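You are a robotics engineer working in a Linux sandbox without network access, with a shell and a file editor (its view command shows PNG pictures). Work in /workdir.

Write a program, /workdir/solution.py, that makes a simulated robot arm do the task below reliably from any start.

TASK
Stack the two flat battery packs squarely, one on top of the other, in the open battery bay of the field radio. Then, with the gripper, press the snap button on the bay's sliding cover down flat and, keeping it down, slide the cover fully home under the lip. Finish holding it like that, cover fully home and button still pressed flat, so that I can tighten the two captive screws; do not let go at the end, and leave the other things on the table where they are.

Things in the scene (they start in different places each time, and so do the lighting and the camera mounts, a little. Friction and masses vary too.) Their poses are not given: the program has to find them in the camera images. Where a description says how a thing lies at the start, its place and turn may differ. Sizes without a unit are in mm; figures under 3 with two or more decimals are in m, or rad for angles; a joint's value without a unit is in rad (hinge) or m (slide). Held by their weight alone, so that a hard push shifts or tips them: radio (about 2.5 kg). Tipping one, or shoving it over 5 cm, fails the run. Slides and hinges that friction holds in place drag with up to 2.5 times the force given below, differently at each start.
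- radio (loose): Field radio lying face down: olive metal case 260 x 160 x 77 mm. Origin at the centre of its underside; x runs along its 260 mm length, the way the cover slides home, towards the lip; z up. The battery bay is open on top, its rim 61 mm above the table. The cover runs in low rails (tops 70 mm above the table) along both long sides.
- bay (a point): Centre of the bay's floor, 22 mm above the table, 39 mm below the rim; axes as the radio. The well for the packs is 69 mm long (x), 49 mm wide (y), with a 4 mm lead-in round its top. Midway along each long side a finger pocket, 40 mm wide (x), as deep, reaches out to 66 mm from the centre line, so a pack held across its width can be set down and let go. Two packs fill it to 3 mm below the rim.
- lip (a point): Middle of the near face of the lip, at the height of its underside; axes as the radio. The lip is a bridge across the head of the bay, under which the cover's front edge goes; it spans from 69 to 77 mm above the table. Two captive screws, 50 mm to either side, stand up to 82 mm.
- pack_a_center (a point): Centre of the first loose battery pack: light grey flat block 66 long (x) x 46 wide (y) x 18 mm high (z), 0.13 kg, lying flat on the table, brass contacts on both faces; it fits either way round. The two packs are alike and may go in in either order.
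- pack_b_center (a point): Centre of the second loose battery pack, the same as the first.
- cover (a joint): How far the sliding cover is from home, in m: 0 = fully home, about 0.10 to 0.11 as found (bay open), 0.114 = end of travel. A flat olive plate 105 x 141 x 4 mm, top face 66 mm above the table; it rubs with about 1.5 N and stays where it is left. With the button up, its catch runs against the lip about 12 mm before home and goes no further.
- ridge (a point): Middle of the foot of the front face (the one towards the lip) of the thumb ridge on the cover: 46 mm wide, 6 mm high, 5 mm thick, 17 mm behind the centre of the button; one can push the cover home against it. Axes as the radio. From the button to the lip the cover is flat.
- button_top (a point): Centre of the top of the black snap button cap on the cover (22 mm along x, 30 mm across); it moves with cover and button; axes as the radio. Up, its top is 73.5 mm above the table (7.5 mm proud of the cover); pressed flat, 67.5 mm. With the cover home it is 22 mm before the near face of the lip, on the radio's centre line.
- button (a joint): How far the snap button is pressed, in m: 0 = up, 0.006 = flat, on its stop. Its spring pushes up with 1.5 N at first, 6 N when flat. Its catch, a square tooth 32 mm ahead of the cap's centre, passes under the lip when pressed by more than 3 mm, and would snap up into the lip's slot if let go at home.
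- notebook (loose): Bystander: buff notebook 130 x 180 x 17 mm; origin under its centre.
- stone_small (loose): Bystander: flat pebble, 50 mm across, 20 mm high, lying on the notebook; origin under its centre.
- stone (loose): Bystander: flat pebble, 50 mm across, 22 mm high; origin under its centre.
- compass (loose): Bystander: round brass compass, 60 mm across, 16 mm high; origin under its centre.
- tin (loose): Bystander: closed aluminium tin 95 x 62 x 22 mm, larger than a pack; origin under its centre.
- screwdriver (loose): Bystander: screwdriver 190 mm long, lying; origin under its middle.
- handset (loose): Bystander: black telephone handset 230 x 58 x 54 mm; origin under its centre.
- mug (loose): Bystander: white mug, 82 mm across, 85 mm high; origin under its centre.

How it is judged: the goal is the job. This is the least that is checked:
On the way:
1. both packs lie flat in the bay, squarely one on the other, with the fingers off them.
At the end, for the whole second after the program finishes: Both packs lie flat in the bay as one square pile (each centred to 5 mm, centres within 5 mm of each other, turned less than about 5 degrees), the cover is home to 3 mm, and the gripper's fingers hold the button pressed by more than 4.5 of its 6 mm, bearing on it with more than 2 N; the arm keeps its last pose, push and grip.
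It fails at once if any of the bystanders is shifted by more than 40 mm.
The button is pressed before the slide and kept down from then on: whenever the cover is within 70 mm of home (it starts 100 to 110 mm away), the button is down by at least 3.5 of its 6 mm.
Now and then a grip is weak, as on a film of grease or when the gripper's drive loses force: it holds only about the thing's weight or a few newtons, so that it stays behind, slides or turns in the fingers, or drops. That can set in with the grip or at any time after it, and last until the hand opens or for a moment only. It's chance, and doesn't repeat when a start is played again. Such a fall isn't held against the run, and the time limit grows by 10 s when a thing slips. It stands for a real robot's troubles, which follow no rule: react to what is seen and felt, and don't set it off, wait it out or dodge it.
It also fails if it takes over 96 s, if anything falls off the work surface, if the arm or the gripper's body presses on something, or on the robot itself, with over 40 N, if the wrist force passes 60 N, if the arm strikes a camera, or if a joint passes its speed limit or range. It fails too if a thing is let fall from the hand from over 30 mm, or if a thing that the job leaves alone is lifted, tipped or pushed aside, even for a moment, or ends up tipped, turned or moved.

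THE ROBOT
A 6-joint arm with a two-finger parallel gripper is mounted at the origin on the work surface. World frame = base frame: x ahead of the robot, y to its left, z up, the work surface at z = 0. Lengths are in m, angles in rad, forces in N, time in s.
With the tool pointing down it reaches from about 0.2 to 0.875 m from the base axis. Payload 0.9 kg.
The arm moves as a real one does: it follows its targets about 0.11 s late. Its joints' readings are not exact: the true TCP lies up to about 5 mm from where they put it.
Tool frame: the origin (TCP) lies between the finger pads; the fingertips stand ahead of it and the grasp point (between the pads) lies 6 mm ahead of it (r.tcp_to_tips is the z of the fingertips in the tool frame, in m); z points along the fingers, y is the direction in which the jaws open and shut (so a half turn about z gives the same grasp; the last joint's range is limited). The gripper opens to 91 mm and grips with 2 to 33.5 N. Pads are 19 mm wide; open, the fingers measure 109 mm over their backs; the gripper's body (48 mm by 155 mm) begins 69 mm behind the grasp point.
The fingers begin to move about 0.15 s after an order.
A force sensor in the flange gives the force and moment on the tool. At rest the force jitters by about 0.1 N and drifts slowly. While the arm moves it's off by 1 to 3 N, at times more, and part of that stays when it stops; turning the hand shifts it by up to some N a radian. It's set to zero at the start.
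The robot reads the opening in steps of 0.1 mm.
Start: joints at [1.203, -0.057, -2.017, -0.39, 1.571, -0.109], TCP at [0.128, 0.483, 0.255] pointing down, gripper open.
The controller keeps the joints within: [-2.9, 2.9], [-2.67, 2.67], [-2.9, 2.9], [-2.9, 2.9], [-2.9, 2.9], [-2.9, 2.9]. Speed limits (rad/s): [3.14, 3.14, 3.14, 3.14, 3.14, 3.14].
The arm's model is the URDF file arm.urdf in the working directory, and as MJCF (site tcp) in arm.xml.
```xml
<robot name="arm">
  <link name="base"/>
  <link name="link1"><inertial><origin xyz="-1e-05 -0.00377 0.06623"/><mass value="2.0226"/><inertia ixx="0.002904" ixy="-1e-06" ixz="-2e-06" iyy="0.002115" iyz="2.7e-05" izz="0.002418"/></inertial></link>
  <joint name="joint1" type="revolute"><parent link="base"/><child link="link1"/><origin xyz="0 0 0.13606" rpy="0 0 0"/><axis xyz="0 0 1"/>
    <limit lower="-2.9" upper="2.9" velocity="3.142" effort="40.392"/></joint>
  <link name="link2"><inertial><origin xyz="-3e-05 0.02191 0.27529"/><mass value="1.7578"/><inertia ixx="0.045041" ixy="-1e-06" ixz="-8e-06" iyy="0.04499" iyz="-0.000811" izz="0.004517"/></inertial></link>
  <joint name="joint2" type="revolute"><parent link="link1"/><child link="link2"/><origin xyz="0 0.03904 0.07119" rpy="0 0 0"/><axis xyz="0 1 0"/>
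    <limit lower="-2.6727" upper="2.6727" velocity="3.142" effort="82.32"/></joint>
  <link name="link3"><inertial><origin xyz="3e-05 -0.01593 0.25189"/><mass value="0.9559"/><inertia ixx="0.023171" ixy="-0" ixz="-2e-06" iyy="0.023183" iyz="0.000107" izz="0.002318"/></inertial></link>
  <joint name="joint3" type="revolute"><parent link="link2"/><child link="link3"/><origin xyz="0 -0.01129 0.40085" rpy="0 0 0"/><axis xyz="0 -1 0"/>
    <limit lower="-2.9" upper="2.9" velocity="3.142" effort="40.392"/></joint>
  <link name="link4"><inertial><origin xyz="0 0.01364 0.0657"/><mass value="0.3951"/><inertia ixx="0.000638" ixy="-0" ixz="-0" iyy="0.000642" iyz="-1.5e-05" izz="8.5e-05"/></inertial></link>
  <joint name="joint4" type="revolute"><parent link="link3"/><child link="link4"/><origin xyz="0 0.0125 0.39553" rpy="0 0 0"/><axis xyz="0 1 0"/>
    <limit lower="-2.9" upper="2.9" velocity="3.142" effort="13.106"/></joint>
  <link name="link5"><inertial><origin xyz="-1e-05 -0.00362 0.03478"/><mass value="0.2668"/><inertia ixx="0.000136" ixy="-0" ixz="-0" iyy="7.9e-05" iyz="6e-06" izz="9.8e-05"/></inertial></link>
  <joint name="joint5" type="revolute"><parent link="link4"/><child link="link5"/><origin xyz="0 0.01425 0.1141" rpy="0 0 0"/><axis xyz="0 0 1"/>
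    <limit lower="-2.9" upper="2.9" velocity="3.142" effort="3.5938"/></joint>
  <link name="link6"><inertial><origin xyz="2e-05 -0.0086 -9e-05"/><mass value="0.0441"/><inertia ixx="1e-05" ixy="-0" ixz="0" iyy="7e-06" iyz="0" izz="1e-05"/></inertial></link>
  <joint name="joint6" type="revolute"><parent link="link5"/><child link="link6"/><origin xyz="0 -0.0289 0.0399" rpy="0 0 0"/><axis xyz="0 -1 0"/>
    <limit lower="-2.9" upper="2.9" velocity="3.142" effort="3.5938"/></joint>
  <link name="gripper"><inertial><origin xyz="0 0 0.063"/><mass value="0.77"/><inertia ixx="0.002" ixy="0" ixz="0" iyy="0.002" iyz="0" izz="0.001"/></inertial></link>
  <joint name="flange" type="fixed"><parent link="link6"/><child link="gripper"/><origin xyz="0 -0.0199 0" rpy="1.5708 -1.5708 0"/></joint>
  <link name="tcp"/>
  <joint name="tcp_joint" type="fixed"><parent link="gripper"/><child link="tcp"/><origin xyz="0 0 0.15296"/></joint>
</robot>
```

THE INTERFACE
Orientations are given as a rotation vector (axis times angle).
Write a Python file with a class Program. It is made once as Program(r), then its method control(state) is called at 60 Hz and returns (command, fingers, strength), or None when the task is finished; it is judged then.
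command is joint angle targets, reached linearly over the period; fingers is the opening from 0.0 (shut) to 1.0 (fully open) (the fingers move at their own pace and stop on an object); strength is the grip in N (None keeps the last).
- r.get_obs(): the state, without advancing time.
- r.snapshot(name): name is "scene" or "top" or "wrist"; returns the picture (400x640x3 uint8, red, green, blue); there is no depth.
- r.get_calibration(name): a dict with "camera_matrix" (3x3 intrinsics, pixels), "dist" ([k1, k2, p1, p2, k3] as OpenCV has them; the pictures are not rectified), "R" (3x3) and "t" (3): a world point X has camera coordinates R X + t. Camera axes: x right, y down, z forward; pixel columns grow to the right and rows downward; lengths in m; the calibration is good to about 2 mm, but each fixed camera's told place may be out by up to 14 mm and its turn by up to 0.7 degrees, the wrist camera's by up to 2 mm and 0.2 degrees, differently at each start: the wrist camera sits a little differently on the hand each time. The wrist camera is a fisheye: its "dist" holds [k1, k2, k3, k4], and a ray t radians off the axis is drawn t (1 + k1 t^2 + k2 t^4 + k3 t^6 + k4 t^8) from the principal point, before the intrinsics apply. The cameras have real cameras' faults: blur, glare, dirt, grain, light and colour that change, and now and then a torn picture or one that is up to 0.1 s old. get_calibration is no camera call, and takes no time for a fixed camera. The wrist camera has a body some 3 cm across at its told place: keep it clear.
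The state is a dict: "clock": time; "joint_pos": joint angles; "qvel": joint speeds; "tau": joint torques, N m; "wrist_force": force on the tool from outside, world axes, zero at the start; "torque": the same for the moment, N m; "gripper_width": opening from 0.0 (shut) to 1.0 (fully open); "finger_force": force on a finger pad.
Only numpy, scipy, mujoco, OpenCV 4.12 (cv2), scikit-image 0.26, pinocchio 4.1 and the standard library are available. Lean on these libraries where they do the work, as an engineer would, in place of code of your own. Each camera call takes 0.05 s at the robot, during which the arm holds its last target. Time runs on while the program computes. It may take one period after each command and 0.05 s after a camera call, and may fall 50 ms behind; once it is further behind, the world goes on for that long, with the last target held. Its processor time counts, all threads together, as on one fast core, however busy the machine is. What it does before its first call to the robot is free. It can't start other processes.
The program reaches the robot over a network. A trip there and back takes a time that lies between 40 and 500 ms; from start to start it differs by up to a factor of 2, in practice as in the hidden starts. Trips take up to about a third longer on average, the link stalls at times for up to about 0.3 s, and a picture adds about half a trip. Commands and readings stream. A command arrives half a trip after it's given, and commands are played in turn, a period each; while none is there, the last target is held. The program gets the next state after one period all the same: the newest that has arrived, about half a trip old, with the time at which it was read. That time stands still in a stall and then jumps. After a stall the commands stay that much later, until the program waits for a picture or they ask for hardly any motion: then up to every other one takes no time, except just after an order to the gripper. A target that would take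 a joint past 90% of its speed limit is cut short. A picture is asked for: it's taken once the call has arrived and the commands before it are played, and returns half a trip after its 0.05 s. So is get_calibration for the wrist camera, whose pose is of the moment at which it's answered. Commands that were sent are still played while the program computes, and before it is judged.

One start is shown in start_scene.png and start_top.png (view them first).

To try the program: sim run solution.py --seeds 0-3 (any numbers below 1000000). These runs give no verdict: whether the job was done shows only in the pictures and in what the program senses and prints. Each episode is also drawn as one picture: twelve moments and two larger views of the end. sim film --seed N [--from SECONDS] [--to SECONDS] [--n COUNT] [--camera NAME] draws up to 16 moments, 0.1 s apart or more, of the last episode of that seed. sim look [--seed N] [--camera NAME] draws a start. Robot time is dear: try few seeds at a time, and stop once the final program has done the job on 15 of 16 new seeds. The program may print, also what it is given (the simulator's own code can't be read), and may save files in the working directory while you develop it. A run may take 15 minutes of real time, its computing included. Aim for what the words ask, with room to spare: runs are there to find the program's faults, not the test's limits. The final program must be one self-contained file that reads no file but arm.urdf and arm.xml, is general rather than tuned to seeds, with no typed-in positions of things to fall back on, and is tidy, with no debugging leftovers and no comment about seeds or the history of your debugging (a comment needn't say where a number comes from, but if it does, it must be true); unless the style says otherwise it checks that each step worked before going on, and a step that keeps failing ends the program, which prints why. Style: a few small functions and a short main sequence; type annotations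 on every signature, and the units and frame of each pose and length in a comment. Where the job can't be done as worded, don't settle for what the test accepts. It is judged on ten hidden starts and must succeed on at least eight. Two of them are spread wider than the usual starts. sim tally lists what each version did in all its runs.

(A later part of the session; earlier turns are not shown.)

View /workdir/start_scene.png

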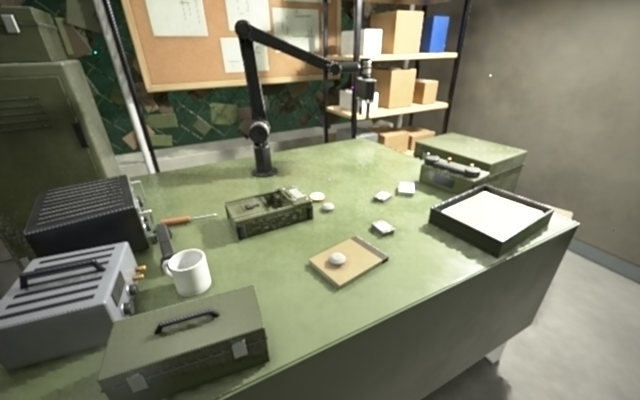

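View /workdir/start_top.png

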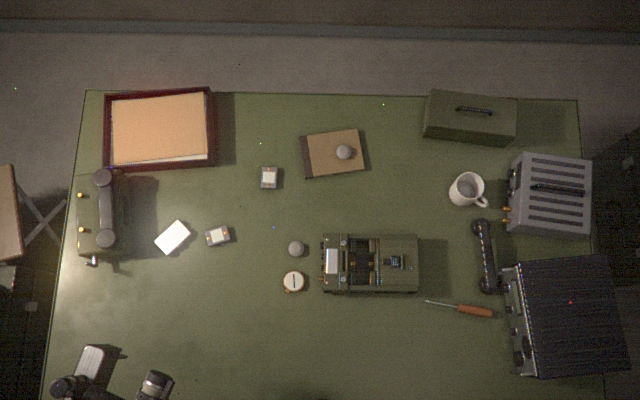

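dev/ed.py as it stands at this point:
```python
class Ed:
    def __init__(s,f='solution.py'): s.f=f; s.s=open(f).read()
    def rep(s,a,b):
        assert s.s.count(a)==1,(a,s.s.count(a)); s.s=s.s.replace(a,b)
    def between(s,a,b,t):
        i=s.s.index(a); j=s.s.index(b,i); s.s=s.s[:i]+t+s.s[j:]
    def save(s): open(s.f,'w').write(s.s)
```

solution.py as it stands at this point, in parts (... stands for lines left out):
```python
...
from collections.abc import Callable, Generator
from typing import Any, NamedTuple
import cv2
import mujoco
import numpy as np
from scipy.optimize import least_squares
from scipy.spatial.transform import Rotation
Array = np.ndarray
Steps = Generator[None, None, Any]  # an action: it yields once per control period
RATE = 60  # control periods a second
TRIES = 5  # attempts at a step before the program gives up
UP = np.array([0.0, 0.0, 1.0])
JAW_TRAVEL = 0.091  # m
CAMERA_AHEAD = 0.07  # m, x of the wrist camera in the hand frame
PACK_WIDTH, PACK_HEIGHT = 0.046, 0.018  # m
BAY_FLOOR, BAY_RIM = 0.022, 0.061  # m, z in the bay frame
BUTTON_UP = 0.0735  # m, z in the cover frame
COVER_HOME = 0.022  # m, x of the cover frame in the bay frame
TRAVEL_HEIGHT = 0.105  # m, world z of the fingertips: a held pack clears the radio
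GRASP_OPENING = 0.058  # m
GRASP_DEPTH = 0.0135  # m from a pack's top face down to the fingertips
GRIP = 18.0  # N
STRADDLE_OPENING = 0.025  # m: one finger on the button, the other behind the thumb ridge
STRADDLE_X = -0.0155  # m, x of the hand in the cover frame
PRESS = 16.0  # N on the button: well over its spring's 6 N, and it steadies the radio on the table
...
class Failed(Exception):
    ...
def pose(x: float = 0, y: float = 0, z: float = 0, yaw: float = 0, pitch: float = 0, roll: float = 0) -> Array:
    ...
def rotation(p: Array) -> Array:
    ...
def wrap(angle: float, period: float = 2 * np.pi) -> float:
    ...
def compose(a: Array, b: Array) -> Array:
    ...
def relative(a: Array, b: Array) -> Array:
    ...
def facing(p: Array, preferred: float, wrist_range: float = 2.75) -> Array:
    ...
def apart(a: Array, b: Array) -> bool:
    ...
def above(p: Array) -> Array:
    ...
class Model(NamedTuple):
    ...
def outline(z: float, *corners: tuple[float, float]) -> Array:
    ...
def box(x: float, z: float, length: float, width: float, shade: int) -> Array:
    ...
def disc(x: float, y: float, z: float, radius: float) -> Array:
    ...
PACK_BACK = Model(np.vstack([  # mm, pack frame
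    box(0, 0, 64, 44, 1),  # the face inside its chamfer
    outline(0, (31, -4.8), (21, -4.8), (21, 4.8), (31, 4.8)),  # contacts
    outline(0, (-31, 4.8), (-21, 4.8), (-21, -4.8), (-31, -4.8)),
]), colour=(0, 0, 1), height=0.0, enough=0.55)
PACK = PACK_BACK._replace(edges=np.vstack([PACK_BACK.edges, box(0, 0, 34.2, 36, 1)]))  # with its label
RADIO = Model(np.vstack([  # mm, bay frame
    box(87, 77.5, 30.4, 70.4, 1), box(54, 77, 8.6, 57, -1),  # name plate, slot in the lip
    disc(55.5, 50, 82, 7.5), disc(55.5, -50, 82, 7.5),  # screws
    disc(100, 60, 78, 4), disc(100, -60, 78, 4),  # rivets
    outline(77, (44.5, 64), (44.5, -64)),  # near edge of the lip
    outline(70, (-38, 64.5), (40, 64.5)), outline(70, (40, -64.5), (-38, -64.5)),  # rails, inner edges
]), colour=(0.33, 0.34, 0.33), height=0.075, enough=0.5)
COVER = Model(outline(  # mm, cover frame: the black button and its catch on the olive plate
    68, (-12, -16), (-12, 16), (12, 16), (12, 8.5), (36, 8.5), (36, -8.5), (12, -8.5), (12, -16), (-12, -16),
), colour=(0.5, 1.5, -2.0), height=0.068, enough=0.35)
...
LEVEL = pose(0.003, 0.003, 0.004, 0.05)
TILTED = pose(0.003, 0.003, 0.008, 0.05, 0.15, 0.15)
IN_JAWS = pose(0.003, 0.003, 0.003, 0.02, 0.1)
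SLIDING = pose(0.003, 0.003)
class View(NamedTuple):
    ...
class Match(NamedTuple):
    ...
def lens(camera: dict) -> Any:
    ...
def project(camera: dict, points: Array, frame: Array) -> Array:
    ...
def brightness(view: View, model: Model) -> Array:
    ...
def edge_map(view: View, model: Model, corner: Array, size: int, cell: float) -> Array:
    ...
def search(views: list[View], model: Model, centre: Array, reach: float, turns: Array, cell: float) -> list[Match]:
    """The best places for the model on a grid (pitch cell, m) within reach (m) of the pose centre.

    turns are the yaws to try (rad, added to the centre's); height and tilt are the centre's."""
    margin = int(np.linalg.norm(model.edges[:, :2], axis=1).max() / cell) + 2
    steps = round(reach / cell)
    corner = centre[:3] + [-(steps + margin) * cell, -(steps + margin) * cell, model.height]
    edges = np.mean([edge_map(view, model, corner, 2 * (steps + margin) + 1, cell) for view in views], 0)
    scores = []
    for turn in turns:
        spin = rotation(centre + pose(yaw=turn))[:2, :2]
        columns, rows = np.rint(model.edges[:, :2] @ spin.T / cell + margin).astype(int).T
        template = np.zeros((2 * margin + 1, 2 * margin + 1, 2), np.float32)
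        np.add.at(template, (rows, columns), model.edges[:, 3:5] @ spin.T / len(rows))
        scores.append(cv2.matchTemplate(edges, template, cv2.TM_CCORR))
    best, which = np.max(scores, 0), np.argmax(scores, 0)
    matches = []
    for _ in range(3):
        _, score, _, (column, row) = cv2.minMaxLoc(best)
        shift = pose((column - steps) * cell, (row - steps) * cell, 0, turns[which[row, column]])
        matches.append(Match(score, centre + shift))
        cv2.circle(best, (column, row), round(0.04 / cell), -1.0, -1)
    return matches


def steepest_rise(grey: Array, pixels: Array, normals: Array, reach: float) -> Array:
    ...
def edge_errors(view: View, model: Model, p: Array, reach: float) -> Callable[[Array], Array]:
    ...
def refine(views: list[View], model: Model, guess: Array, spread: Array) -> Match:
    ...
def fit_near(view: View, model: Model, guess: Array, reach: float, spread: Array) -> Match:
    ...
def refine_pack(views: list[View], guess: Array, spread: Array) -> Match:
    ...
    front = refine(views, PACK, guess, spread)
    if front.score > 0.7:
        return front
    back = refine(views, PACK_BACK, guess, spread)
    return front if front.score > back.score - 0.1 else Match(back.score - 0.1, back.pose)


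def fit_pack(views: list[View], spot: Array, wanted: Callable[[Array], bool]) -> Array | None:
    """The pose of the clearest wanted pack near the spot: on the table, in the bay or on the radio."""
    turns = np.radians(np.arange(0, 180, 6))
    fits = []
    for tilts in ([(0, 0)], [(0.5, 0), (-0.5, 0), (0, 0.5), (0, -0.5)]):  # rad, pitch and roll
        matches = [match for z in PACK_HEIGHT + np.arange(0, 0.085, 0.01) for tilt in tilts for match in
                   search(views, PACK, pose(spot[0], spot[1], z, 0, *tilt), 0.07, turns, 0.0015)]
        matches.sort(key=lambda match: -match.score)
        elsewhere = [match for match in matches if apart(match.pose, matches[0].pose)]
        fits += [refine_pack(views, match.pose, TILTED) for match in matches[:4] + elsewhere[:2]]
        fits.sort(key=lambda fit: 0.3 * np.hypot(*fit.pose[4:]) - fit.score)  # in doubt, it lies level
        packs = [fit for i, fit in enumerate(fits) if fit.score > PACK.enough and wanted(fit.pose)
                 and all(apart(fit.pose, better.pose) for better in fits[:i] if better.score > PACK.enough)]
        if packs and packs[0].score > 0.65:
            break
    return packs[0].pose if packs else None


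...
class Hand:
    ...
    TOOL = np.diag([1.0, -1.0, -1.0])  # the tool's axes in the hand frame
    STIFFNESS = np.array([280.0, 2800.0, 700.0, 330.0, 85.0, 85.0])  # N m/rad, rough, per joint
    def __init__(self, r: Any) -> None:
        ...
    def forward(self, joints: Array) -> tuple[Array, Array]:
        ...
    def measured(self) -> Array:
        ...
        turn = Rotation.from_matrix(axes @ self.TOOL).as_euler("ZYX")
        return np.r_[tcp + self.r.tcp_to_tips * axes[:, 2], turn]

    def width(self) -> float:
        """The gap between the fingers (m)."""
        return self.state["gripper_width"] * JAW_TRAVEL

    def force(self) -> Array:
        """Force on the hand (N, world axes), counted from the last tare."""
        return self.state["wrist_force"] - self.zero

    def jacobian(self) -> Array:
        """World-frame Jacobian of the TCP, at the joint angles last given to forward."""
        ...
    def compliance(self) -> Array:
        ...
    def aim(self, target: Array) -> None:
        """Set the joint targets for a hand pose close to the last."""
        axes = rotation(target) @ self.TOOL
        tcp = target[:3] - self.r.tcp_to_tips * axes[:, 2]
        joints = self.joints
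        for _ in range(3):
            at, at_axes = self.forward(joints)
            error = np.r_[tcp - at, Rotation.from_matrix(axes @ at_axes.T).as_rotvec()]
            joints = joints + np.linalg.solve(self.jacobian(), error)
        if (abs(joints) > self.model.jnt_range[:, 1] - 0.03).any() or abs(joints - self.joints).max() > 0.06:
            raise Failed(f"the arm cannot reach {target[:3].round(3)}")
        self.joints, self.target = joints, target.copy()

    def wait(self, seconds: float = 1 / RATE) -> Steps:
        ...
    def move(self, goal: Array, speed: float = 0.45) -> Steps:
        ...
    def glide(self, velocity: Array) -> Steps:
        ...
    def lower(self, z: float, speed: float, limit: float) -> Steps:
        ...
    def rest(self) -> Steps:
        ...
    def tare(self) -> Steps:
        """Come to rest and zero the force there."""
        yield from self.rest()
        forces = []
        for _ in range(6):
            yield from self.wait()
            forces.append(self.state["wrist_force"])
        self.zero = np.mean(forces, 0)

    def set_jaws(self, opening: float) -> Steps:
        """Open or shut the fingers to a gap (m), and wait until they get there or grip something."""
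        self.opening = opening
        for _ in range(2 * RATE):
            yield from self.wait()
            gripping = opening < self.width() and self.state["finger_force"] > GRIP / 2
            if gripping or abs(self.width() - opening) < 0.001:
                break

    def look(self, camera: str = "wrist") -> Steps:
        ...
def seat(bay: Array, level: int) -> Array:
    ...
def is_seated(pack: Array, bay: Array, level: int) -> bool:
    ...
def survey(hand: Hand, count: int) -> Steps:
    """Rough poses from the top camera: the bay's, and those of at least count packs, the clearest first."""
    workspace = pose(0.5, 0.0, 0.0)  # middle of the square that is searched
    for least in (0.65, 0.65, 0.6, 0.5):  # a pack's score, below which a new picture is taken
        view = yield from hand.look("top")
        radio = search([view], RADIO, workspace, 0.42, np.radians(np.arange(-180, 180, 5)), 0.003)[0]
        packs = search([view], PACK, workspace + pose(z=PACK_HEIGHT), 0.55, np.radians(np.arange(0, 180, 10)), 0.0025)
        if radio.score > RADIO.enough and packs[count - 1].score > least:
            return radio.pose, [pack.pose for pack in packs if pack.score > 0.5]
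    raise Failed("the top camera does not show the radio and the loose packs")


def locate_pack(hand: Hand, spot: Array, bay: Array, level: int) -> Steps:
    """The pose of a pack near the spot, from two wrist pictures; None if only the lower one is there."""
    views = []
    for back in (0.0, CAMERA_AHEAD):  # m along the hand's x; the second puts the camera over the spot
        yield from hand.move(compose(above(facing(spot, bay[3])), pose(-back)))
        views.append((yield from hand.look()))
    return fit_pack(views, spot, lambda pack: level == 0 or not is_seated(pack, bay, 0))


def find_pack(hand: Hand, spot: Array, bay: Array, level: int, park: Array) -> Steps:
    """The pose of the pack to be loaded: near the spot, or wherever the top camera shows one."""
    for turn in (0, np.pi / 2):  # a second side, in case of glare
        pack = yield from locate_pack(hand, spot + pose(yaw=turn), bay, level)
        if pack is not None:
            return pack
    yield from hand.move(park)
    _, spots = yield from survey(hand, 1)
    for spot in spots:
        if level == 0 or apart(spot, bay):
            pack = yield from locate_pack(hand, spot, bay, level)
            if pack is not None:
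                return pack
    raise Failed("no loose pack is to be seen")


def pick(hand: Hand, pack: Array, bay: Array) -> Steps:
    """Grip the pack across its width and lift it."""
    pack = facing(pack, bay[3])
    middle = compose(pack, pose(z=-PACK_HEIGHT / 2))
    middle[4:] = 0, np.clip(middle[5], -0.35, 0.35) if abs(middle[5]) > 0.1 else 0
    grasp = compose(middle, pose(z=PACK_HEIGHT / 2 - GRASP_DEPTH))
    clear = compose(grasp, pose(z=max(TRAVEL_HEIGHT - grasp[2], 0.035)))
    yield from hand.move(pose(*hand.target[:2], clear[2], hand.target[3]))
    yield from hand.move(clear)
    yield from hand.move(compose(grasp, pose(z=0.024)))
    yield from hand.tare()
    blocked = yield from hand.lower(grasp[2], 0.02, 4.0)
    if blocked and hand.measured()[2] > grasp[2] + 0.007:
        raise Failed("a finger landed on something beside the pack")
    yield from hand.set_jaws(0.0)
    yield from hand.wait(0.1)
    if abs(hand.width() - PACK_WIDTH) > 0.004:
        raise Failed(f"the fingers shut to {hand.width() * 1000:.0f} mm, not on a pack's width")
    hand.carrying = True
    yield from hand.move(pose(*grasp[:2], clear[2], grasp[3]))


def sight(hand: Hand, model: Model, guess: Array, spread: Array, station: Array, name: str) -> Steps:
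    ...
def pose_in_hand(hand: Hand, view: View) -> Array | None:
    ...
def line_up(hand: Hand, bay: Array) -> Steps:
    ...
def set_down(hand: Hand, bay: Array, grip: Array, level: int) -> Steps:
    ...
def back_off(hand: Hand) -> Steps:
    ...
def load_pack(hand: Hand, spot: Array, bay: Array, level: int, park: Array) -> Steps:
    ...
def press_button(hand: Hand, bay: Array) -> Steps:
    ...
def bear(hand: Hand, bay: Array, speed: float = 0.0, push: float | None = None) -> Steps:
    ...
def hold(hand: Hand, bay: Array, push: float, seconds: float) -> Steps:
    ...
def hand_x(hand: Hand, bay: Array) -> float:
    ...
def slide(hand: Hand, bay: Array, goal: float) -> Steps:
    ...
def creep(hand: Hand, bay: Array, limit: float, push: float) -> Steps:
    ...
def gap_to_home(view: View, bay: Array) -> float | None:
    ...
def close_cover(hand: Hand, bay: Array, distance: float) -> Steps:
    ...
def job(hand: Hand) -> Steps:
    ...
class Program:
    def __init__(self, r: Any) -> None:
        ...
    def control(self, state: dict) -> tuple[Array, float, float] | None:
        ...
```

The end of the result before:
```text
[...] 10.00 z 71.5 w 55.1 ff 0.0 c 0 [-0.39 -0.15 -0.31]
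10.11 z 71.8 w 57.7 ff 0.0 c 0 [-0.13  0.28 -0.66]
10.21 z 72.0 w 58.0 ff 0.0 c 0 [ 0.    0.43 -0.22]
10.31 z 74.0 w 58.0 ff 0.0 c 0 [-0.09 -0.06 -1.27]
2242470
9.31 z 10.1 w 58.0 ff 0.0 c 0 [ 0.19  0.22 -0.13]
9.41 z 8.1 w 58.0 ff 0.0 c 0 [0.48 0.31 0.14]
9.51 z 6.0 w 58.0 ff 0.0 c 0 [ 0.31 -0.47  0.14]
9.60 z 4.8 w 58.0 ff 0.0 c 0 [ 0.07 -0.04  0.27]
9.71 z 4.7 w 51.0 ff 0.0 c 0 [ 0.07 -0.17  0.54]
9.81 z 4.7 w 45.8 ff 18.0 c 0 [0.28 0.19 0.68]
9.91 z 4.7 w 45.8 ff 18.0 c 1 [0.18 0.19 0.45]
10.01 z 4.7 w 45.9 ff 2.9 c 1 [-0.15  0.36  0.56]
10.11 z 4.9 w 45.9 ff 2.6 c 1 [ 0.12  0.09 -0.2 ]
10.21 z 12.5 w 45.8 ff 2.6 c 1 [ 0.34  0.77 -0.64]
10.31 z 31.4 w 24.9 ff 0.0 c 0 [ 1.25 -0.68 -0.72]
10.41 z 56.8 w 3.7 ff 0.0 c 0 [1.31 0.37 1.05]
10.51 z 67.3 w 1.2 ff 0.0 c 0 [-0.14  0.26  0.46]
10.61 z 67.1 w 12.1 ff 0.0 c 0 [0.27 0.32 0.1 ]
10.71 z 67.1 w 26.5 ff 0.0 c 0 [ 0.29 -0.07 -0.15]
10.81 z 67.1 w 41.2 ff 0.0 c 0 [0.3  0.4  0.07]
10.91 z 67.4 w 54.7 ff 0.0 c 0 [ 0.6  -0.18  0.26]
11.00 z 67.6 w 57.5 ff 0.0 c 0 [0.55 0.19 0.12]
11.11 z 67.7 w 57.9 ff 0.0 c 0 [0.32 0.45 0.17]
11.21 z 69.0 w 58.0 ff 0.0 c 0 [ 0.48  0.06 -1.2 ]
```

```bash
cd /workdir; python - <<'E'
import sys; sys.path.insert(0,'dev')
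from ed import Ed
e=Ed()
e.rep("    for _ in range(3):\n        _, score","    for _ in range(6):\n        _, score")
e.rep('''def fit_pack(views: list[View], spot: Array, wanted: Callable[[Array], bool]) -> Array | None:
    """The pose of the clearest wanted pack near the spot: on the table, in the bay or on the radio."""''','''def fit_pack(views: list[View], spot: Array, reach: float, wanted: Callable[[Array], bool]) -> Array | None:
    """The pose of the clearest wanted pack within reach (m) of the spot, on the table or on the radio."""''')
e.rep("*tilt), 0.07, turns","*tilt), reach, turns")
e.rep("def locate_pack(hand: Hand, spot: Array, bay: Array, level: int) -> Steps:","def locate_pack(hand: Hand, spot: Array, reach: float, bay: Array, level: int) -> Steps:")
e.rep('"""The pose of a pack near the spot, from two wrist pictures; None if only the lower one is there."""','"""The pose of a pack within reach (m) of the spot, other than one loaded before; None if there is none."""')
e.rep("fit_pack(views, spot, lambda","fit_pack(views, spot, reach, lambda")
e.between("    for turn in (0, np.pi / 2)","def pick",'''    for turn, reach in ((0, 0.07), (np.pi / 2, 0.11)):  # rad, m; a second side helps against glare
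        pack = yield from locate_pack(hand, spot + pose(yaw=turn), reach, bay, level)
        if pack is not None:
            return pack
    yield from hand.move(park)
    _, spots = yield from survey(hand, 1)
    spots = [other for other in spots if level == 0 or apart(other, bay)]
    for other in sorted(spots, key=lambda other: np.linalg.norm(other[:2] - spot[:2]))[:3]:
        pack = yield from locate_pack(hand, other, 0.05, bay, level)
        if pack is not None:
            return pack
    raise Failed("no loose pack is to be seen")


''')
e.rep("for least in (0.65, 0.65, 0.6, 0.5):","for least in (0.72, 0.7, 0.6, 0.5):")
e.rep("hand.move(compose(grasp, pose(z=0.024)))","hand.move(compose(grasp, pose(z=0.021)))")
e.rep("hand.lower(grasp[2], 0.02, 4.0)","hand.lower(grasp[2], 0.015, 4.0)")
e.rep('''    yield from hand.move(pose(*grasp[:2], clear[2], grasp[3]))
''','''    gripped_at = hand.target
    yield from hand.move(pose(*grasp[:2], clear[2], grasp[3]))
    if not hand.grips_firmly():
        yield from hand.move(gripped_at + pose(z=0.012))
        yield from hand.tare()
        yield from hand.lower(gripped_at[2], 0.015, 3.0)
        hand.carrying = False
        raise Failed("the grip has gone weak")
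''')
e.rep('''            gripping = opening < self.width() and self.state["finger_force"] > GRIP / 2
            if gripping or abs''','''            if (opening < self.width() and self.grips_firmly()) or abs''')
e.rep('''    def force(self)''','''    def grips_firmly(self) -> bool:
        return self.state["finger_force"] > GRIP / 2

    def force(self)''')
e.save()
E
cat solution.py; awk 'length>120' solution.py
```

```text
"""Stack two battery packs in a field radio, then press its cover's button and slide it home.

Units are m, rad, N and s, unless a comment says mm.
A pose is [x, y, z, yaw, pitch, roll], in the world frame unless a comment names another.
Frames, all with z up:
  hand   origin between the fingertips, x towards the wrist camera, y along the jaws' travel
  bay    origin on the table under the middle of the bay, x towards the lip
  pack   origin in the middle of its top face, x along its length
  cover  origin on the table under the middle of the button, axes as the bay
"""
from collections.abc import Callable, Generator
from typing import Any, NamedTuple

import cv2
import mujoco
import numpy as np
from scipy.optimize import least_squares
from scipy.spatial.transform import Rotation

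Array = np.ndarray
Steps = Generator[None, None, Any]  # an action: it yields once per control period

RATE = 60  # control periods a second
TRIES = 5  # attempts at a step before the program gives up
UP = np.array([0.0, 0.0, 1.0])

JAW_TRAVEL = 0.091  # m
CAMERA_AHEAD = 0.07  # m, x of the wrist camera in the hand frame
PACK_WIDTH, PACK_HEIGHT = 0.046, 0.018  # m
BAY_FLOOR, BAY_RIM = 0.022, 0.061  # m, z in the bay frame
BUTTON_UP = 0.0735  # m, z in the cover frame
COVER_HOME = 0.022  # m, x of the cover frame in the bay frame

TRAVEL_HEIGHT = 0.105  # m, world z of the fingertips: a held pack clears the radio
GRASP_OPENING = 0.058  # m
GRASP_DEPTH = 0.0135  # m from a pack's top face down to the fingertips
GRIP = 18.0  # N
STRADDLE_OPENING = 0.025  # m: one finger on the button, the other behind the thumb ridge
STRADDLE_X = -0.0155  # m, x of the hand in the cover frame
PRESS = 16.0  # N on the button: well over its spring's 6 N, and it steadies the radio on the table

cv2.setNumThreads(1)


class Failed(Exception):
    """A step did not work; the text says why."""


# ---------------------------------------------------------------- poses

def pose(x: float = 0, y: float = 0, z: float = 0, yaw: float = 0, pitch: float = 0, roll: float = 0) -> Array:
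    return np.array([x, y, z, yaw, pitch, roll], float)


def rotation(p: Array) -> Array:
    return Rotation.from_euler("ZYX", p[3:]).as_matrix()


def wrap(angle: float, period: float = 2 * np.pi) -> float:
    return (angle + period / 2) % period - period / 2


def compose(a: Array, b: Array) -> Array:
    """Pose b, given in frame a, in the frame that a is given in."""
    turn = Rotation.from_matrix(rotation(a) @ rotation(b)).as_euler("ZYX")
    turn[0] = a[3] + b[3] + wrap(turn[0] - a[3] - b[3])
    return np.r_[a[:3] + rotation(a) @ b[:3], turn]


def relative(a: Array, b: Array) -> Array:
    """Pose b as seen from frame a."""
    back = rotation(a).T
    return np.r_[back @ (b[:3] - a[:3]), Rotation.from_matrix(back @ rotation(b)).as_euler("ZYX")]


def facing(p: Array, preferred: float, wrist_range: float = 2.75) -> Array:
    """Pose p turned by half turns to the yaw nearest the preferred one within the wrist's range (rad)."""
    bearing = np.arctan2(p[1], p[0])
    halves = min((n for n in range(-4, 5) if abs(p[3] + n * np.pi - bearing) < wrist_range),
                 key=lambda n: abs(p[3] + n * np.pi - preferred))
    return compose(p, pose(yaw=halves * np.pi))


def apart(a: Array, b: Array) -> bool:
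    """Whether two poses are too far apart, seen from above, to be those of the same pack."""
    return bool(np.linalg.norm(a[:2] - b[:2]) > 0.03)


def above(p: Array) -> Array:
    """The level hand pose over p at travelling height."""
    return pose(p[0], p[1], TRAVEL_HEIGHT, p[3])


# ---------------------------------------------------------------- what things look like

class Model(NamedTuple):
    edges: Array  # rows: point on an edge (m), unit vector to its brighter side; the thing's frame
    colour: tuple[float, float, float]  # weights of red, green and blue that make "brightness"
    height: float  # m, z in the thing's frame of the plane that most edges lie near
    enough: float  # the least score of a fit that is believed


def outline(z: float, *corners: tuple[float, float]) -> Array:
    """Model rows for a level path (mm) that has its brighter side on the left."""
    rows = []
    for (x0, y0), (x1, y1) in zip(corners, corners[1:]):
        length = np.hypot(x1 - x0, y1 - y0)
        count = max(1, round(length / 2.5))
        rows += [[x0 + u * (x1 - x0), y0 + u * (y1 - y0), z, (y0 - y1) / length, (x1 - x0) / length, 0]
                 for u in (np.arange(count) + 0.5) / count]
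    return np.array(rows) / [1000, 1000, 1000, 1, 1, 1]


def box(x: float, z: float, length: float, width: float, shade: int) -> Array:
    """A bright (shade 1) or dark (-1) rectangle on the x axis; mm."""
    signs = [(-1, -1), (1, -1), (1, 1), (-1, 1), (-1, -1)][::shade]
    return outline(z, *[(x + i * length / 2, j * width / 2) for i, j in signs])


def disc(x: float, y: float, z: float, radius: float) -> Array:
    """A bright disc; mm."""
    angles = np.linspace(0, 2 * np.pi, round(2.5 * radius) + 1)
    return outline(z, *zip(x + radius * np.cos(angles), y + radius * np.sin(angles)))


PACK_BACK = Model(np.vstack([  # mm, pack frame
    box(0, 0, 64, 44, 1),  # the face inside its chamfer
    outline(0, (31, -4.8), (21, -4.8), (21, 4.8), (31, 4.8)),  # contacts
    outline(0, (-31, 4.8), (-21, 4.8), (-21, -4.8), (-31, -4.8)),
]), colour=(0, 0, 1), height=0.0, enough=0.55)

PACK = PACK_BACK._replace(edges=np.vstack([PACK_BACK.edges, box(0, 0, 34.2, 36, 1)]))  # with its label

RADIO = Model(np.vstack([  # mm, bay frame
    box(87, 77.5, 30.4, 70.4, 1), box(54, 77, 8.6, 57, -1),  # name plate, slot in the lip
    disc(55.5, 50, 82, 7.5), disc(55.5, -50, 82, 7.5),  # screws
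    disc(100, 60, 78, 4), disc(100, -60, 78, 4),  # rivets
    outline(77, (44.5, 64), (44.5, -64)),  # near edge of the lip
    outline(70, (-38, 64.5), (40, 64.5)), outline(70, (40, -64.5), (-38, -64.5)),  # rails, inner edges
]), colour=(0.33, 0.34, 0.33), height=0.075, enough=0.5)

COVER = Model(outline(  # mm, cover frame: the black button and its catch on the olive plate
    68, (-12, -16), (-12, 16), (12, 16), (12, 8.5), (36, 8.5), (36, -8.5), (12, -8.5), (12, -16), (-12, -16),
), colour=(0.5, 1.5, -2.0), height=0.068, enough=0.35)

# How far each number of a pose may move in a fit (m, rad).
LEVEL = pose(0.003, 0.003, 0.004, 0.05)
TILTED = pose(0.003, 0.003, 0.008, 0.05, 0.15, 0.15)
IN_JAWS = pose(0.003, 0.003, 0.003, 0.02, 0.1)
SLIDING = pose(0.003, 0.003)


# ---------------------------------------------------------------- vision

class View(NamedTuple):
    image: Array  # rows x columns x RGB
    camera: dict  # as get_calibration gives it


class Match(NamedTuple):
    score: float  # 0 to 1
    pose: Array


def lens(camera: dict) -> Any:
    """The part of OpenCV that models this camera."""
    return cv2.fisheye if len(camera["dist"]) == 4 else cv2


def project(camera: dict, points: Array, frame: Array) -> Array:
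    """Pixels of points (m) that are given in the frame with this world pose."""
    local = (points @ rotation(frame).T + frame[:3]) @ camera["R"].T + camera["t"]
    return lens(camera).projectPoints(local[:, None], np.zeros(3), np.zeros(3),
                                      camera["camera_matrix"], camera["dist"])[0][:, 0]


def brightness(view: View, model: Model) -> Array:
    return cv2.GaussianBlur(view.image.astype(np.float32) @ np.float32(model.colour), (0, 0), 0.8)


def edge_map(view: View, model: Model, corner: Array, size: int, cell: float) -> Array:
    """Edge directions on a level square of size x size cells; corner (world) and cell in m."""
    camera = view.camera
    to_camera = np.c_[camera["R"][:, :2] * cell, camera["R"] @ corner + camera["t"]]
    maps = lens(camera).initUndistortRectifyMap(camera["camera_matrix"], camera["dist"], np.eye(3),
                                                np.linalg.inv(to_camera), (size, size), cv2.CV_32FC1)
    flat = cv2.remap(brightness(view, model), *maps, cv2.INTER_LINEAR, borderMode=cv2.BORDER_REPLICATE)
    slope = np.dstack(np.gradient(cv2.GaussianBlur(flat, (0, 0), 0.6))[::-1])
    return slope / np.sqrt((slope ** 2).sum(2, keepdims=True) + 3.0 ** 2)


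def search(views: list[View], model: Model, centre: Array, reach: float, turns: Array, cell: float) -> list[Match]:
    """The best places for the model on a grid (pitch cell, m) within reach (m) of the pose centre.

    turns are the yaws to try (rad, added to the centre's); height and tilt are the centre's."""
    margin = int(np.linalg.norm(model.edges[:, :2], axis=1).max() / cell) + 2
    steps = round(reach / cell)
    corner = centre[:3] + [-(steps + margin) * cell, -(steps + margin) * cell, model.height]
    edges = np.mean([edge_map(view, model, corner, 2 * (steps + margin) + 1, cell) for view in views], 0)
    scores = []
    for turn in turns:
        spin = rotation(centre + pose(yaw=turn))[:2, :2]
        columns, rows = np.rint(model.edges[:, :2] @ spin.T / cell + margin).astype(int).T
        template = np.zeros((2 * margin + 1, 2 * margin + 1, 2), np.float32)
        np.add.at(template, (rows, columns), model.edges[:, 3:5] @ spin.T / len(rows))
        scores.append(cv2.matchTemplate(edges, template, cv2.TM_CCORR))
    best, which = np.max(scores, 0), np.argmax(scores, 0)
    matches = []
    for _ in range(6):
        _, score, _, (column, row) = cv2.minMaxLoc(best)
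        shift = pose((column - steps) * cell, (row - steps) * cell, 0, turns[which[row, column]])
        matches.append(Match(score, centre + shift))
        cv2.circle(best, (column, row), round(0.04 / cell), -1.0, -1)
    return matches


def steepest_rise(grey: Array, pixels: Array, normals: Array, reach: float) -> Array:
    """How far (pixels) along each normal the nearest strong edge lies; NaN where there is none."""
    offsets = np.arange(-reach - 0.5, reach + 0.6, 0.25)
    probes = (pixels[:, None] + offsets[:, None] * normals[:, None]).astype(np.float32)
    profile = cv2.remap(grey, probes, None, cv2.INTER_CUBIC, borderMode=cv2.BORDER_REPLICATE)
    rise, offsets = profile[:, 4:] - profile[:, :-4], offsets[2:-2]
    peaks = (rise > 2.5) & (rise >= np.roll(rise, 1, 1)) & (rise >= np.roll(rise, -1, 1)) & (abs(offsets) < reach)
    best = (peaks * np.minimum(rise, 8.0) * np.exp(-(offsets / reach) ** 2)).argmax(1)
    return np.where(peaks.any(1), offsets[best], np.nan)


def edge_errors(view: View, model: Model, p: Array, reach: float) -> Callable[[Array], Array]:
    """Find the edges near the model at pose p; gives a function from pose to errors (pixels)."""
    points = model.edges[:, :3]
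    pixels = project(view.camera, points, p)
    along = project(view.camera, points + 1e-4 * np.cross(model.edges[:, 3:], UP), p) - pixels
    normals = along[:, ::-1] * [1, -1] / np.linalg.norm(along, axis=1, keepdims=True)
    offsets = steepest_rise(brightness(view, model), pixels, normals, reach)
    seen = ~np.isnan(offsets)
    return lambda q: (((project(view.camera, points, q) - pixels) * normals).sum(1) - offsets)[seen]


def refine(views: list[View], model: Model, guess: Array, spread: Array) -> Match:
    """Fit the model's pose to the pictures; the score is the share of its edge points that agree."""
    change = np.zeros(6)  # in spreads
    for reach in (4.0, 3.0, 2.5, 2.5):  # pixels
        errors = [edge_errors(view, model, guess + change * spread, reach) for view in views]
        fit = least_squares(lambda c: np.concatenate([e(guess + c * spread) for e in errors] + [0.5 * c]),
                            change, loss="cauchy", f_scale=reach / 6, ftol=1e-3, max_nfev=10)
        change = fit.x
    return Match((abs(fit.fun[:-6]) < 1).sum() / len(views) / len(model.edges), guess + change * spread)


def fit_near(view: View, model: Model, guess: Array, reach: float, spread: Array) -> Match:
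    """Fit a thing that lies within reach (m) of the guessed pose."""
    turns = spread[3] * np.arange(-3, 4) if spread[3] else np.zeros(1)
    return refine([view], model, search([view], model, guess, reach, turns, 0.0012)[0].pose, spread)


def refine_pack(views: list[View], guess: Array, spread: Array) -> Match:
    """Fit a pack with its label up, or else with its plain face up, which is weaker evidence."""
    front = refine(views, PACK, guess, spread)
    if front.score > 0.7:
        return front
    back = refine(views, PACK_BACK, guess, spread)
    return front if front.score > back.score - 0.1 else Match(back.score - 0.1, back.pose)


def fit_pack(views: list[View], spot: Array, reach: float, wanted: Callable[[Array], bool]) -> Array | None:
    """The pose of the clearest wanted pack within reach (m) of the spot, on the table or on the radio."""
    turns = np.radians(np.arange(0, 180, 6))
    fits = []
    for tilts in ([(0, 0)], [(0.5, 0), (-0.5, 0), (0, 0.5), (0, -0.5)]):  # rad, pitch and roll
        matches = [match for z in PACK_HEIGHT + np.arange(0, 0.085, 0.01) for tilt in tilts for match in
                   search(views, PACK, pose(spot[0], spot[1], z, 0, *tilt), reach, turns, 0.0015)]
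        matches.sort(key=lambda match: -match.score)
        elsewhere = [match for match in matches if apart(match.pose, matches[0].pose)]
        fits += [refine_pack(views, match.pose, TILTED) for match in matches[:4] + elsewhere[:2]]
        fits.sort(key=lambda fit: 0.3 * np.hypot(*fit.pose[4:]) - fit.score)  # in doubt, it lies level
        packs = [fit for i, fit in enumerate(fits) if fit.score > PACK.enough and wanted(fit.pose)
                 and all(apart(fit.pose, better.pose) for better in fits[:i] if better.score > PACK.enough)]
        if packs and packs[0].score > 0.65:
            break
    return packs[0].pose if packs else None


# ---------------------------------------------------------------- the arm

class Hand:
    """The arm's targets and readings, in terms of the hand's pose."""

    TOOL = np.diag([1.0, -1.0, -1.0])  # the tool's axes in the hand frame
    STIFFNESS = np.array([280.0, 2800.0, 700.0, 330.0, 85.0, 85.0])  # N m/rad, rough, per joint

    def __init__(self, r: Any) -> None:
        self.model = mujoco.MjModel.from_xml_path("arm.xml")
        self.data = mujoco.MjData(self.model)
        self.r = r
        self.state = r.get_obs()
        self.joints = np.array(self.state["joint_pos"])
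        self.target = self.measured()
        self.opening = GRASP_OPENING
        self.carrying = False
        self.zero = np.zeros(3)

    def forward(self, joints: Array) -> tuple[Array, Array]:
        """World position (m) and rotation matrix of the TCP."""
        self.data.qpos[:] = joints
        mujoco.mj_kinematics(self.model, self.data)
        return self.data.site("tcp").xpos.copy(), self.data.site("tcp").xmat.reshape(3, 3).copy()

    def measured(self) -> Array:
        """The hand's pose by the joints' readings."""
        tcp, axes = self.forward(self.state["joint_pos"])
        turn = Rotation.from_matrix(axes @ self.TOOL).as_euler("ZYX")
< truncated lines 312-384 >
...aying."""
        yield from self.wait(0.3)
        since, place = self.state["clock"], self.measured()[:3]
        for _ in range(RATE):
            yield from self.wait()
            if np.linalg.norm(self.measured()[:3] - place) > 0.0005:
                since, place = self.state["clock"], self.measured()[:3]
            elif self.state["clock"] - since > 0.12:
                return

    def tare(self) -> Steps:
        """Come to rest and zero the force there."""
        yield from self.rest()
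        forces = []
        for _ in range(6):
            yield from self.wait()
            forces.append(self.state["wrist_force"])
        self.zero = np.mean(forces, 0)

    def set_jaws(self, opening: float) -> Steps:
        """Open or shut the fingers to a gap (m), and wait until they get there or grip something."""
        self.opening = opening
        for _ in range(2 * RATE):
            yield from self.wait()
            if (opening < self.width() and self.grips_firmly()) or abs(self.width() - opening) < 0.001:
                break

    def look(self, camera: str = "wrist") -> Steps:
        """A View, taken once the arm has come to rest."""
        yield from self.rest()
        view = View(self.r.snapshot(camera), self.r.get_calibration(camera))
        self.state = self.r.get_obs()
        return view


# ---------------------------------------------------------------- the packs

def seat(bay: Array, level: int) -> Array:
    """The pose of a pack in the bay, with `level` packs under it."""
    return compose(bay, pose(z=BAY_FLOOR + (level + 1) * PACK_HEIGHT))


def is_seated(pack: Array, bay: Array, level: int) -> bool:
    error = relative(seat(bay, level), pack)
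    error[3] = wrap(error[3], np.pi)
    return bool((abs(error) < pose(0.005, 0.005, 0.008, 0.07, 0.17, 0.17)).all())


def survey(hand: Hand, count: int) -> Steps:
    """Rough poses from the top camera: the bay's, and those of at least count packs, the clearest first."""
    workspace = pose(0.5, 0.0, 0.0)  # middle of the square that is searched
    for least in (0.72, 0.7, 0.6, 0.5):  # a pack's score, below which a new picture is taken
        view = yield from hand.look("top")
        radio = search([view], RADIO, workspace, 0.42, np.radians(np.arange(-180, 180, 5)), 0.003)[0]
        packs = search([view], PACK, workspace + pose(z=PACK_HEIGHT), 0.55, np.radians(np.arange(0, 180, 10)), 0.0025)
        if radio.score > RADIO.enough and packs[count - 1].score > least:
            return radio.pose, [pack.pose for pack in packs if pack.score > 0.5]
    raise Failed("the top camera does not show the radio and the loose packs")


def locate_pack(hand: Hand, spot: Array, reach: float, bay: Array, level: int) -> Steps:
    """The pose of a pack within reach (m) of the spot, other than one loaded before; None if there is none."""
    views = []
    for back in (0.0, CAMERA_AHEAD):  # m along the hand's x; the second puts the camera over the spot
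        yield from hand.move(compose(above(facing(spot, bay[3])), pose(-back)))
        views.append((yield from hand.look()))
    return fit_pack(views, spot, reach, lambda pack: level == 0 or not is_seated(pack, bay, 0))


def find_pack(hand: Hand, spot: Array, bay: Array, level: int, park: Array) -> Steps:
    """The pose of the pack to be loaded: near the spot, or wherever the top camera shows one."""
    for turn, reach in ((0, 0.07), (np.pi / 2, 0.11)):  # rad, m; a second side helps against glare
        pack = yield from locate_pack(hand, spot + pose(yaw=turn), reach, bay, level)
        if pack is not None:
            return pack
    yield from hand.move(park)
    _, spots = yield from survey(hand, 1)
    spots = [other for other in spots if level == 0 or apart(other, bay)]
    for other in sorted(spots, key=lambda other: np.linalg.norm(other[:2] - spot[:2]))[:3]:
        pack = yield from locate_pack(hand, other, 0.05, bay, level)
        if pack is not None:
            return pack
    raise Failed("no loose pack is to be seen")


def pick(hand: Hand, pack: Array, bay: Array) -> Steps:
    """Grip the pack across its width and lift it."""
    pack = facing(pack, bay[3])
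    middle = compose(pack, pose(z=-PACK_HEIGHT / 2))
    middle[4:] = 0, np.clip(middle[5], -0.35, 0.35) if abs(middle[5]) > 0.1 else 0
    grasp = compose(middle, pose(z=PACK_HEIGHT / 2 - GRASP_DEPTH))
    clear = compose(grasp, pose(z=max(TRAVEL_HEIGHT - grasp[2], 0.035)))
    yield from hand.move(pose(*hand.target[:2], clear[2], hand.target[3]))
    yield from hand.move(clear)
    yield from hand.move(compose(grasp, pose(z=0.021)))
    yield from hand.tare()
    blocked = yield from hand.lower(grasp[2], 0.015, 4.0)
    if blocked and hand.measured()[2] > grasp[2] + 0.007:
        raise Failed("a finger landed on something beside the pack")
    yield from hand.set_jaws(0.0)
    yield from hand.wait(0.1)
    if abs(hand.width() - PACK_WIDTH) > 0.004:
        raise Failed(f"the fingers shut to {hand.width() * 1000:.0f} mm, not on a pack's width")
    hand.carrying = True
    gripped_at = hand.target
    yield from hand.move(pose(*grasp[:2], clear[2], grasp[3]))
    if not hand.grips_firmly():
        yield from hand.move(gripped_at + pose(z=0.012))
        yield from hand.tare()
        yield from hand.lower(gripped_at[2], 0.015, 3.0)
        hand.carrying = False
        raise Failed("the grip has gone weak")


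def sight(hand: Hand, model: Model, guess: Array, spread: Array, station: Array, name: str) -> Steps:
    """A thing's pose from the wrist camera; station is the hand's pose for it (world)."""
    for shift in (pose(), pose(y=0.04, z=0.01), pose(y=-0.04, z=0.01), pose(x=-0.04, z=0.03)):  # hand frame
        yield from hand.move(compose(station, shift))
        fit = fit_near((yield from hand.look()), model, guess, 0.035, spread)
        if fit.score > model.enough:
            return fit.pose
    raise Failed(f"the wrist camera does not show the {name}")


def pose_in_hand(hand: Hand, view: View) -> Array | None:
    """The held pack's pose in the hand frame, if the picture shows it."""
    for pitch in (0, -0.35, 0.35, -0.7, 0.7):  # rad; it may have turned in the fingers
        guess = compose(hand.measured(), pose(z=GRASP_DEPTH, pitch=pitch))
        pack = refine_pack([view], search([view], PACK, guess, 0.015, np.zeros(1), 0.0012)[0].pose, IN_JAWS)
        if pack.score > PACK.enough:
            return relative(hand.measured(), pack.pose)
    return None


def line_up(hand: Hand, bay: Array) -> Steps:
    """Bring the held pack just over the bay: (the bay's pose, the pack's pose in the hand frame)."""
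    yaw = facing(bay, bay[3])[3]
    head = compose(bay, pose(0.07))  # the radio's markings lie round this point
    station = compose(pose(head[0], head[1], TRAVEL_HEIGHT, yaw), pose(-CAMERA_AHEAD))
    bay = yield from sight(hand, RADIO, bay, LEVEL, station, "radio")
    over = facing(bay, yaw, np.inf) + pose(z=BAY_RIM + 0.03)
    for shift in (0.0, 0.01):  # m up, for a second picture if the first shows no pack
        yield from hand.move(over + pose(z=shift))
        view = yield from hand.look()
        radio = fit_near(view, RADIO, bay, 0.008, LEVEL)
        bay = radio.pose if radio.score > RADIO.enough else bay
        grip = pose_in_hand(hand, view)
        if grip is not None:
            return bay, grip
    print("the held pack is not seen well; taking it to be as it was gripped")
    return bay, pose(z=GRASP_DEPTH)


def set_down(hand: Hand, bay: Array, grip: Array, level: int) -> Steps:
    """Lower the held pack (its pose in the hand frame is grip) until it rests, and let go."""
    middle = compose(grip, pose(z=-PACK_HEIGHT / 2))
    rest = compose(facing(seat(bay, level), hand.target[3], np.inf), pose(z=-PACK_HEIGHT / 2, yaw=-grip[3]))
    rest = compose(rest, pose(*-middle[:3]))
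    dip = 0.033 * abs(np.sin(grip[4]))  # m that the lower end of a tilted pack hangs down
    yield from hand.move(rest + pose(z=BAY_RIM - BAY_FLOOR - level * PACK_HEIGHT + 0.006 + dip))
    yield from hand.tare()
    touched = yield from hand.lower(rest[2] + 0.005, 0.025, 6.0)
    if not touched or dip > 0.003:
        touched = yield from hand.lower(rest[2] - 0.012, 0.008, 3.0 if dip < 0.003 else 9.0)
    height = hand.measured()[2]
    if height > rest[2] + 0.008:
        raise Failed("the pack jammed above its seat")
    yield from hand.move(hand.target + pose(z=height - hand.target[2] if touched else 0))
    hand.carrying = False
    yield from hand.set_jaws(GRASP_OPENING)
    yield from hand.move(above(hand.target))


def back_off(hand: Hand) -> Steps:
    """Rise clear after a failed step, opening the fingers unless they hold a pack."""
    if not hand.carrying:
        yield from hand.set_jaws(GRASP_OPENING)
    yield from hand.move(above(hand.target))


def load_pack(hand: Hand, spot: Array, bay: Array, level: int, park: Array) -> Steps:
    """Put the pack near the spot into the bay, until it is seen seated there; returns the bay's pose."""
    trouble = None
    for _ in range(TRIES + 1):
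        try:
            if trouble:
                yield from back_off(hand)
            if not hand.carrying:
                pack = yield from find_pack(hand, spot, bay, level, park)
                if is_seated(pack, bay, level):
                    return bay
                yield from pick(hand, pack, bay)
            bay, grip = yield from line_up(hand, bay)
            yield from set_down(hand, bay, grip, level)
            spot, trouble = bay, None
        except Failed as failure:
            print(f"pack {level + 1}: {failure}")
            spot, trouble = pose(*hand.measured()[:4]), failure
    raise Failed(f"pack {level + 1} is not seated: {trouble or 'it keeps lying askew'}")


# ---------------------------------------------------------------- the cover

def press_button(hand: Hand, bay: Array) -> Steps:
    """Press the button flat with one finger; returns how far (m) the cover is from home."""
    hand.opening = STRADDLE_OPENING
    cover = compose(bay, pose(COVER_HOME - 0.105))
    straddle = pose(STRADDLE_X, 0, BUTTON_UP + 0.005, -np.pi / 2)  # cover frame
    for _ in range(TRIES):
        station = facing(compose(cover, straddle), np.arctan2(cover[1], cover[0]))
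        cover = yield from sight(hand, COVER, cover, SLIDING, above(station), "button")
        yield from hand.move(facing(compose(cover, straddle), station[3]))
        yield from hand.tare()
        lowest = cover[2] + BUTTON_UP - 0.016
        yield from hand.lower(lowest, 0.006, 3.0)
        springy_from = hand.measured()[2]
        on_stop = yield from hand.lower(lowest, 0.004, 8.0)
        if on_stop and springy_from - hand.measured()[2] > 0.002:
            return COVER_HOME - relative(bay, cover)[0]
        print("the button did not give like a spring under the finger")
        yield from hand.move(above(hand.target))
    raise Failed("the button could not be pressed")


def bear(hand: Hand, bay: Array, speed: float = 0.0, push: float | None = None) -> Steps:
    """One period of pressing the button, while moving home at speed (m/s) or pushing that way (N).

    Returns the push that is felt (N)."""
    axes = rotation(bay)
    force = hand.force() @ axes  # bay frame
    excess = [0.0 if push is None else force[0] + push, force[1], force[2] - PRESS]
    yield from hand.glide(speed * axes[:, 0] + 1.1 * hand.compliance() @ axes @ excess)
    return -force[0]


def hold(hand: Hand, bay: Array, push: float, seconds: float) -> Steps:
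    """Keep the button pressed and push (N) towards home."""
    for _ in range(round(seconds * RATE)):
        yield from bear(hand, bay, push=push)


def hand_x(hand: Hand, bay: Array) -> float:
    """The hand's x (m) in the bay frame."""
    return relative(bay, hand.measured())[0]


def slide(hand: Hand, bay: Array, goal: float) -> Steps:
    """Slide the cover until the hand's x in the bay frame is goal (m); returns its drag (N)."""
    pushes = []
    while hand_x(hand, bay) < goal:
        pushes.append((yield from bear(hand, bay, 0.018 if hand.force()[2] > 8 else 0.0)))
        if np.mean(pushes[-8:]) > 10 or len(pushes) > 15 * RATE:
            raise Failed("the cover sticks on its way home")
    return float(np.median(pushes[-RATE // 2:]))


def creep(hand: Hand, bay: Array, limit: float, push: float) -> Steps:
    """Slide slowly until push (N) is felt (True) or the hand's x in the bay frame is limit (m)."""
    pushes = [0.0] * 10
    while np.mean(pushes[-10:]) < push:
        if hand_x(hand, bay) > limit:
            return False
        pushes.append((yield from bear(hand, bay, 0.005)))
    return True


def gap_to_home(view: View, bay: Array) -> float | None:
    """How far (m) the picture shows the cover to be from home; None if it does not show that."""
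    radio = fit_near(view, RADIO, bay, 0.015, LEVEL)
    button = COVER._replace(edges=COVER.edges[COVER.edges[:, 0] < 0.02])  # the lip hides the catch
    cover = fit_near(view, button, compose(radio.pose, pose(COVER_HOME)), 0.015, SLIDING)
    if radio.score < 0.8 * RADIO.enough or cover.score < COVER.enough:
        return None
    return COVER_HOME - relative(radio.pose, cover.pose)[0]


def close_cover(hand: Hand, bay: Array, distance: float) -> Steps:
    """Slide the cover the distance (m) to its stop, gently enough to leave the radio in place."""
    home = hand_x(hand, bay) + distance  # m, the hand's x in the bay frame
    yield from hold(hand, bay, 2.0, 1.3)
    drag = yield from slide(hand, bay, home - 0.014)
    for attempt in range(TRIES):
        stopped = yield from creep(hand, bay, home + 0.004 + 0.002 * attempt, drag + 1.5 + attempt)
        yield from hold(hand, bay, drag + 1.0, 0.8)
        gap = gap_to_home((yield from hand.look()), bay)
        is_home = gap < 0.002 if gap is not None else stopped and hand_x(hand, bay) > home - 0.007
        if is_home and hand.force()[2] > 10:
            return
    raise Failed("the cover does not go fully home with the button held down")


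# ---------------------------------------------------------------- the job

def job(hand: Hand) -> Steps:
    park = hand.target  # out of the top camera's way
    bay, spots = yield from survey(hand, 2)
    for level in range(2):
        bay = yield from load_pack(hand, spots[level], bay, level, park)
    distance = yield from press_button(hand, bay)
    yield from close_cover(hand, bay, distance)
    print("Done: packs stacked, cover home, button held down.")


class Program:
    def __init__(self, r: Any) -> None:
        self.hand = Hand(r)
        self.steps = job(self.hand)

    def control(self, state: dict) -> tuple[Array, float, float] | None:
        self.hand.state = state
        try:
            next(self.steps)
        except StopIteration:
            return None
        except Failed as failure:
            print(f"Stopped: {failure}")
            return None
        return self.hand.joints, self.hand.opening / JAW_TRAVEL, GRIP
```

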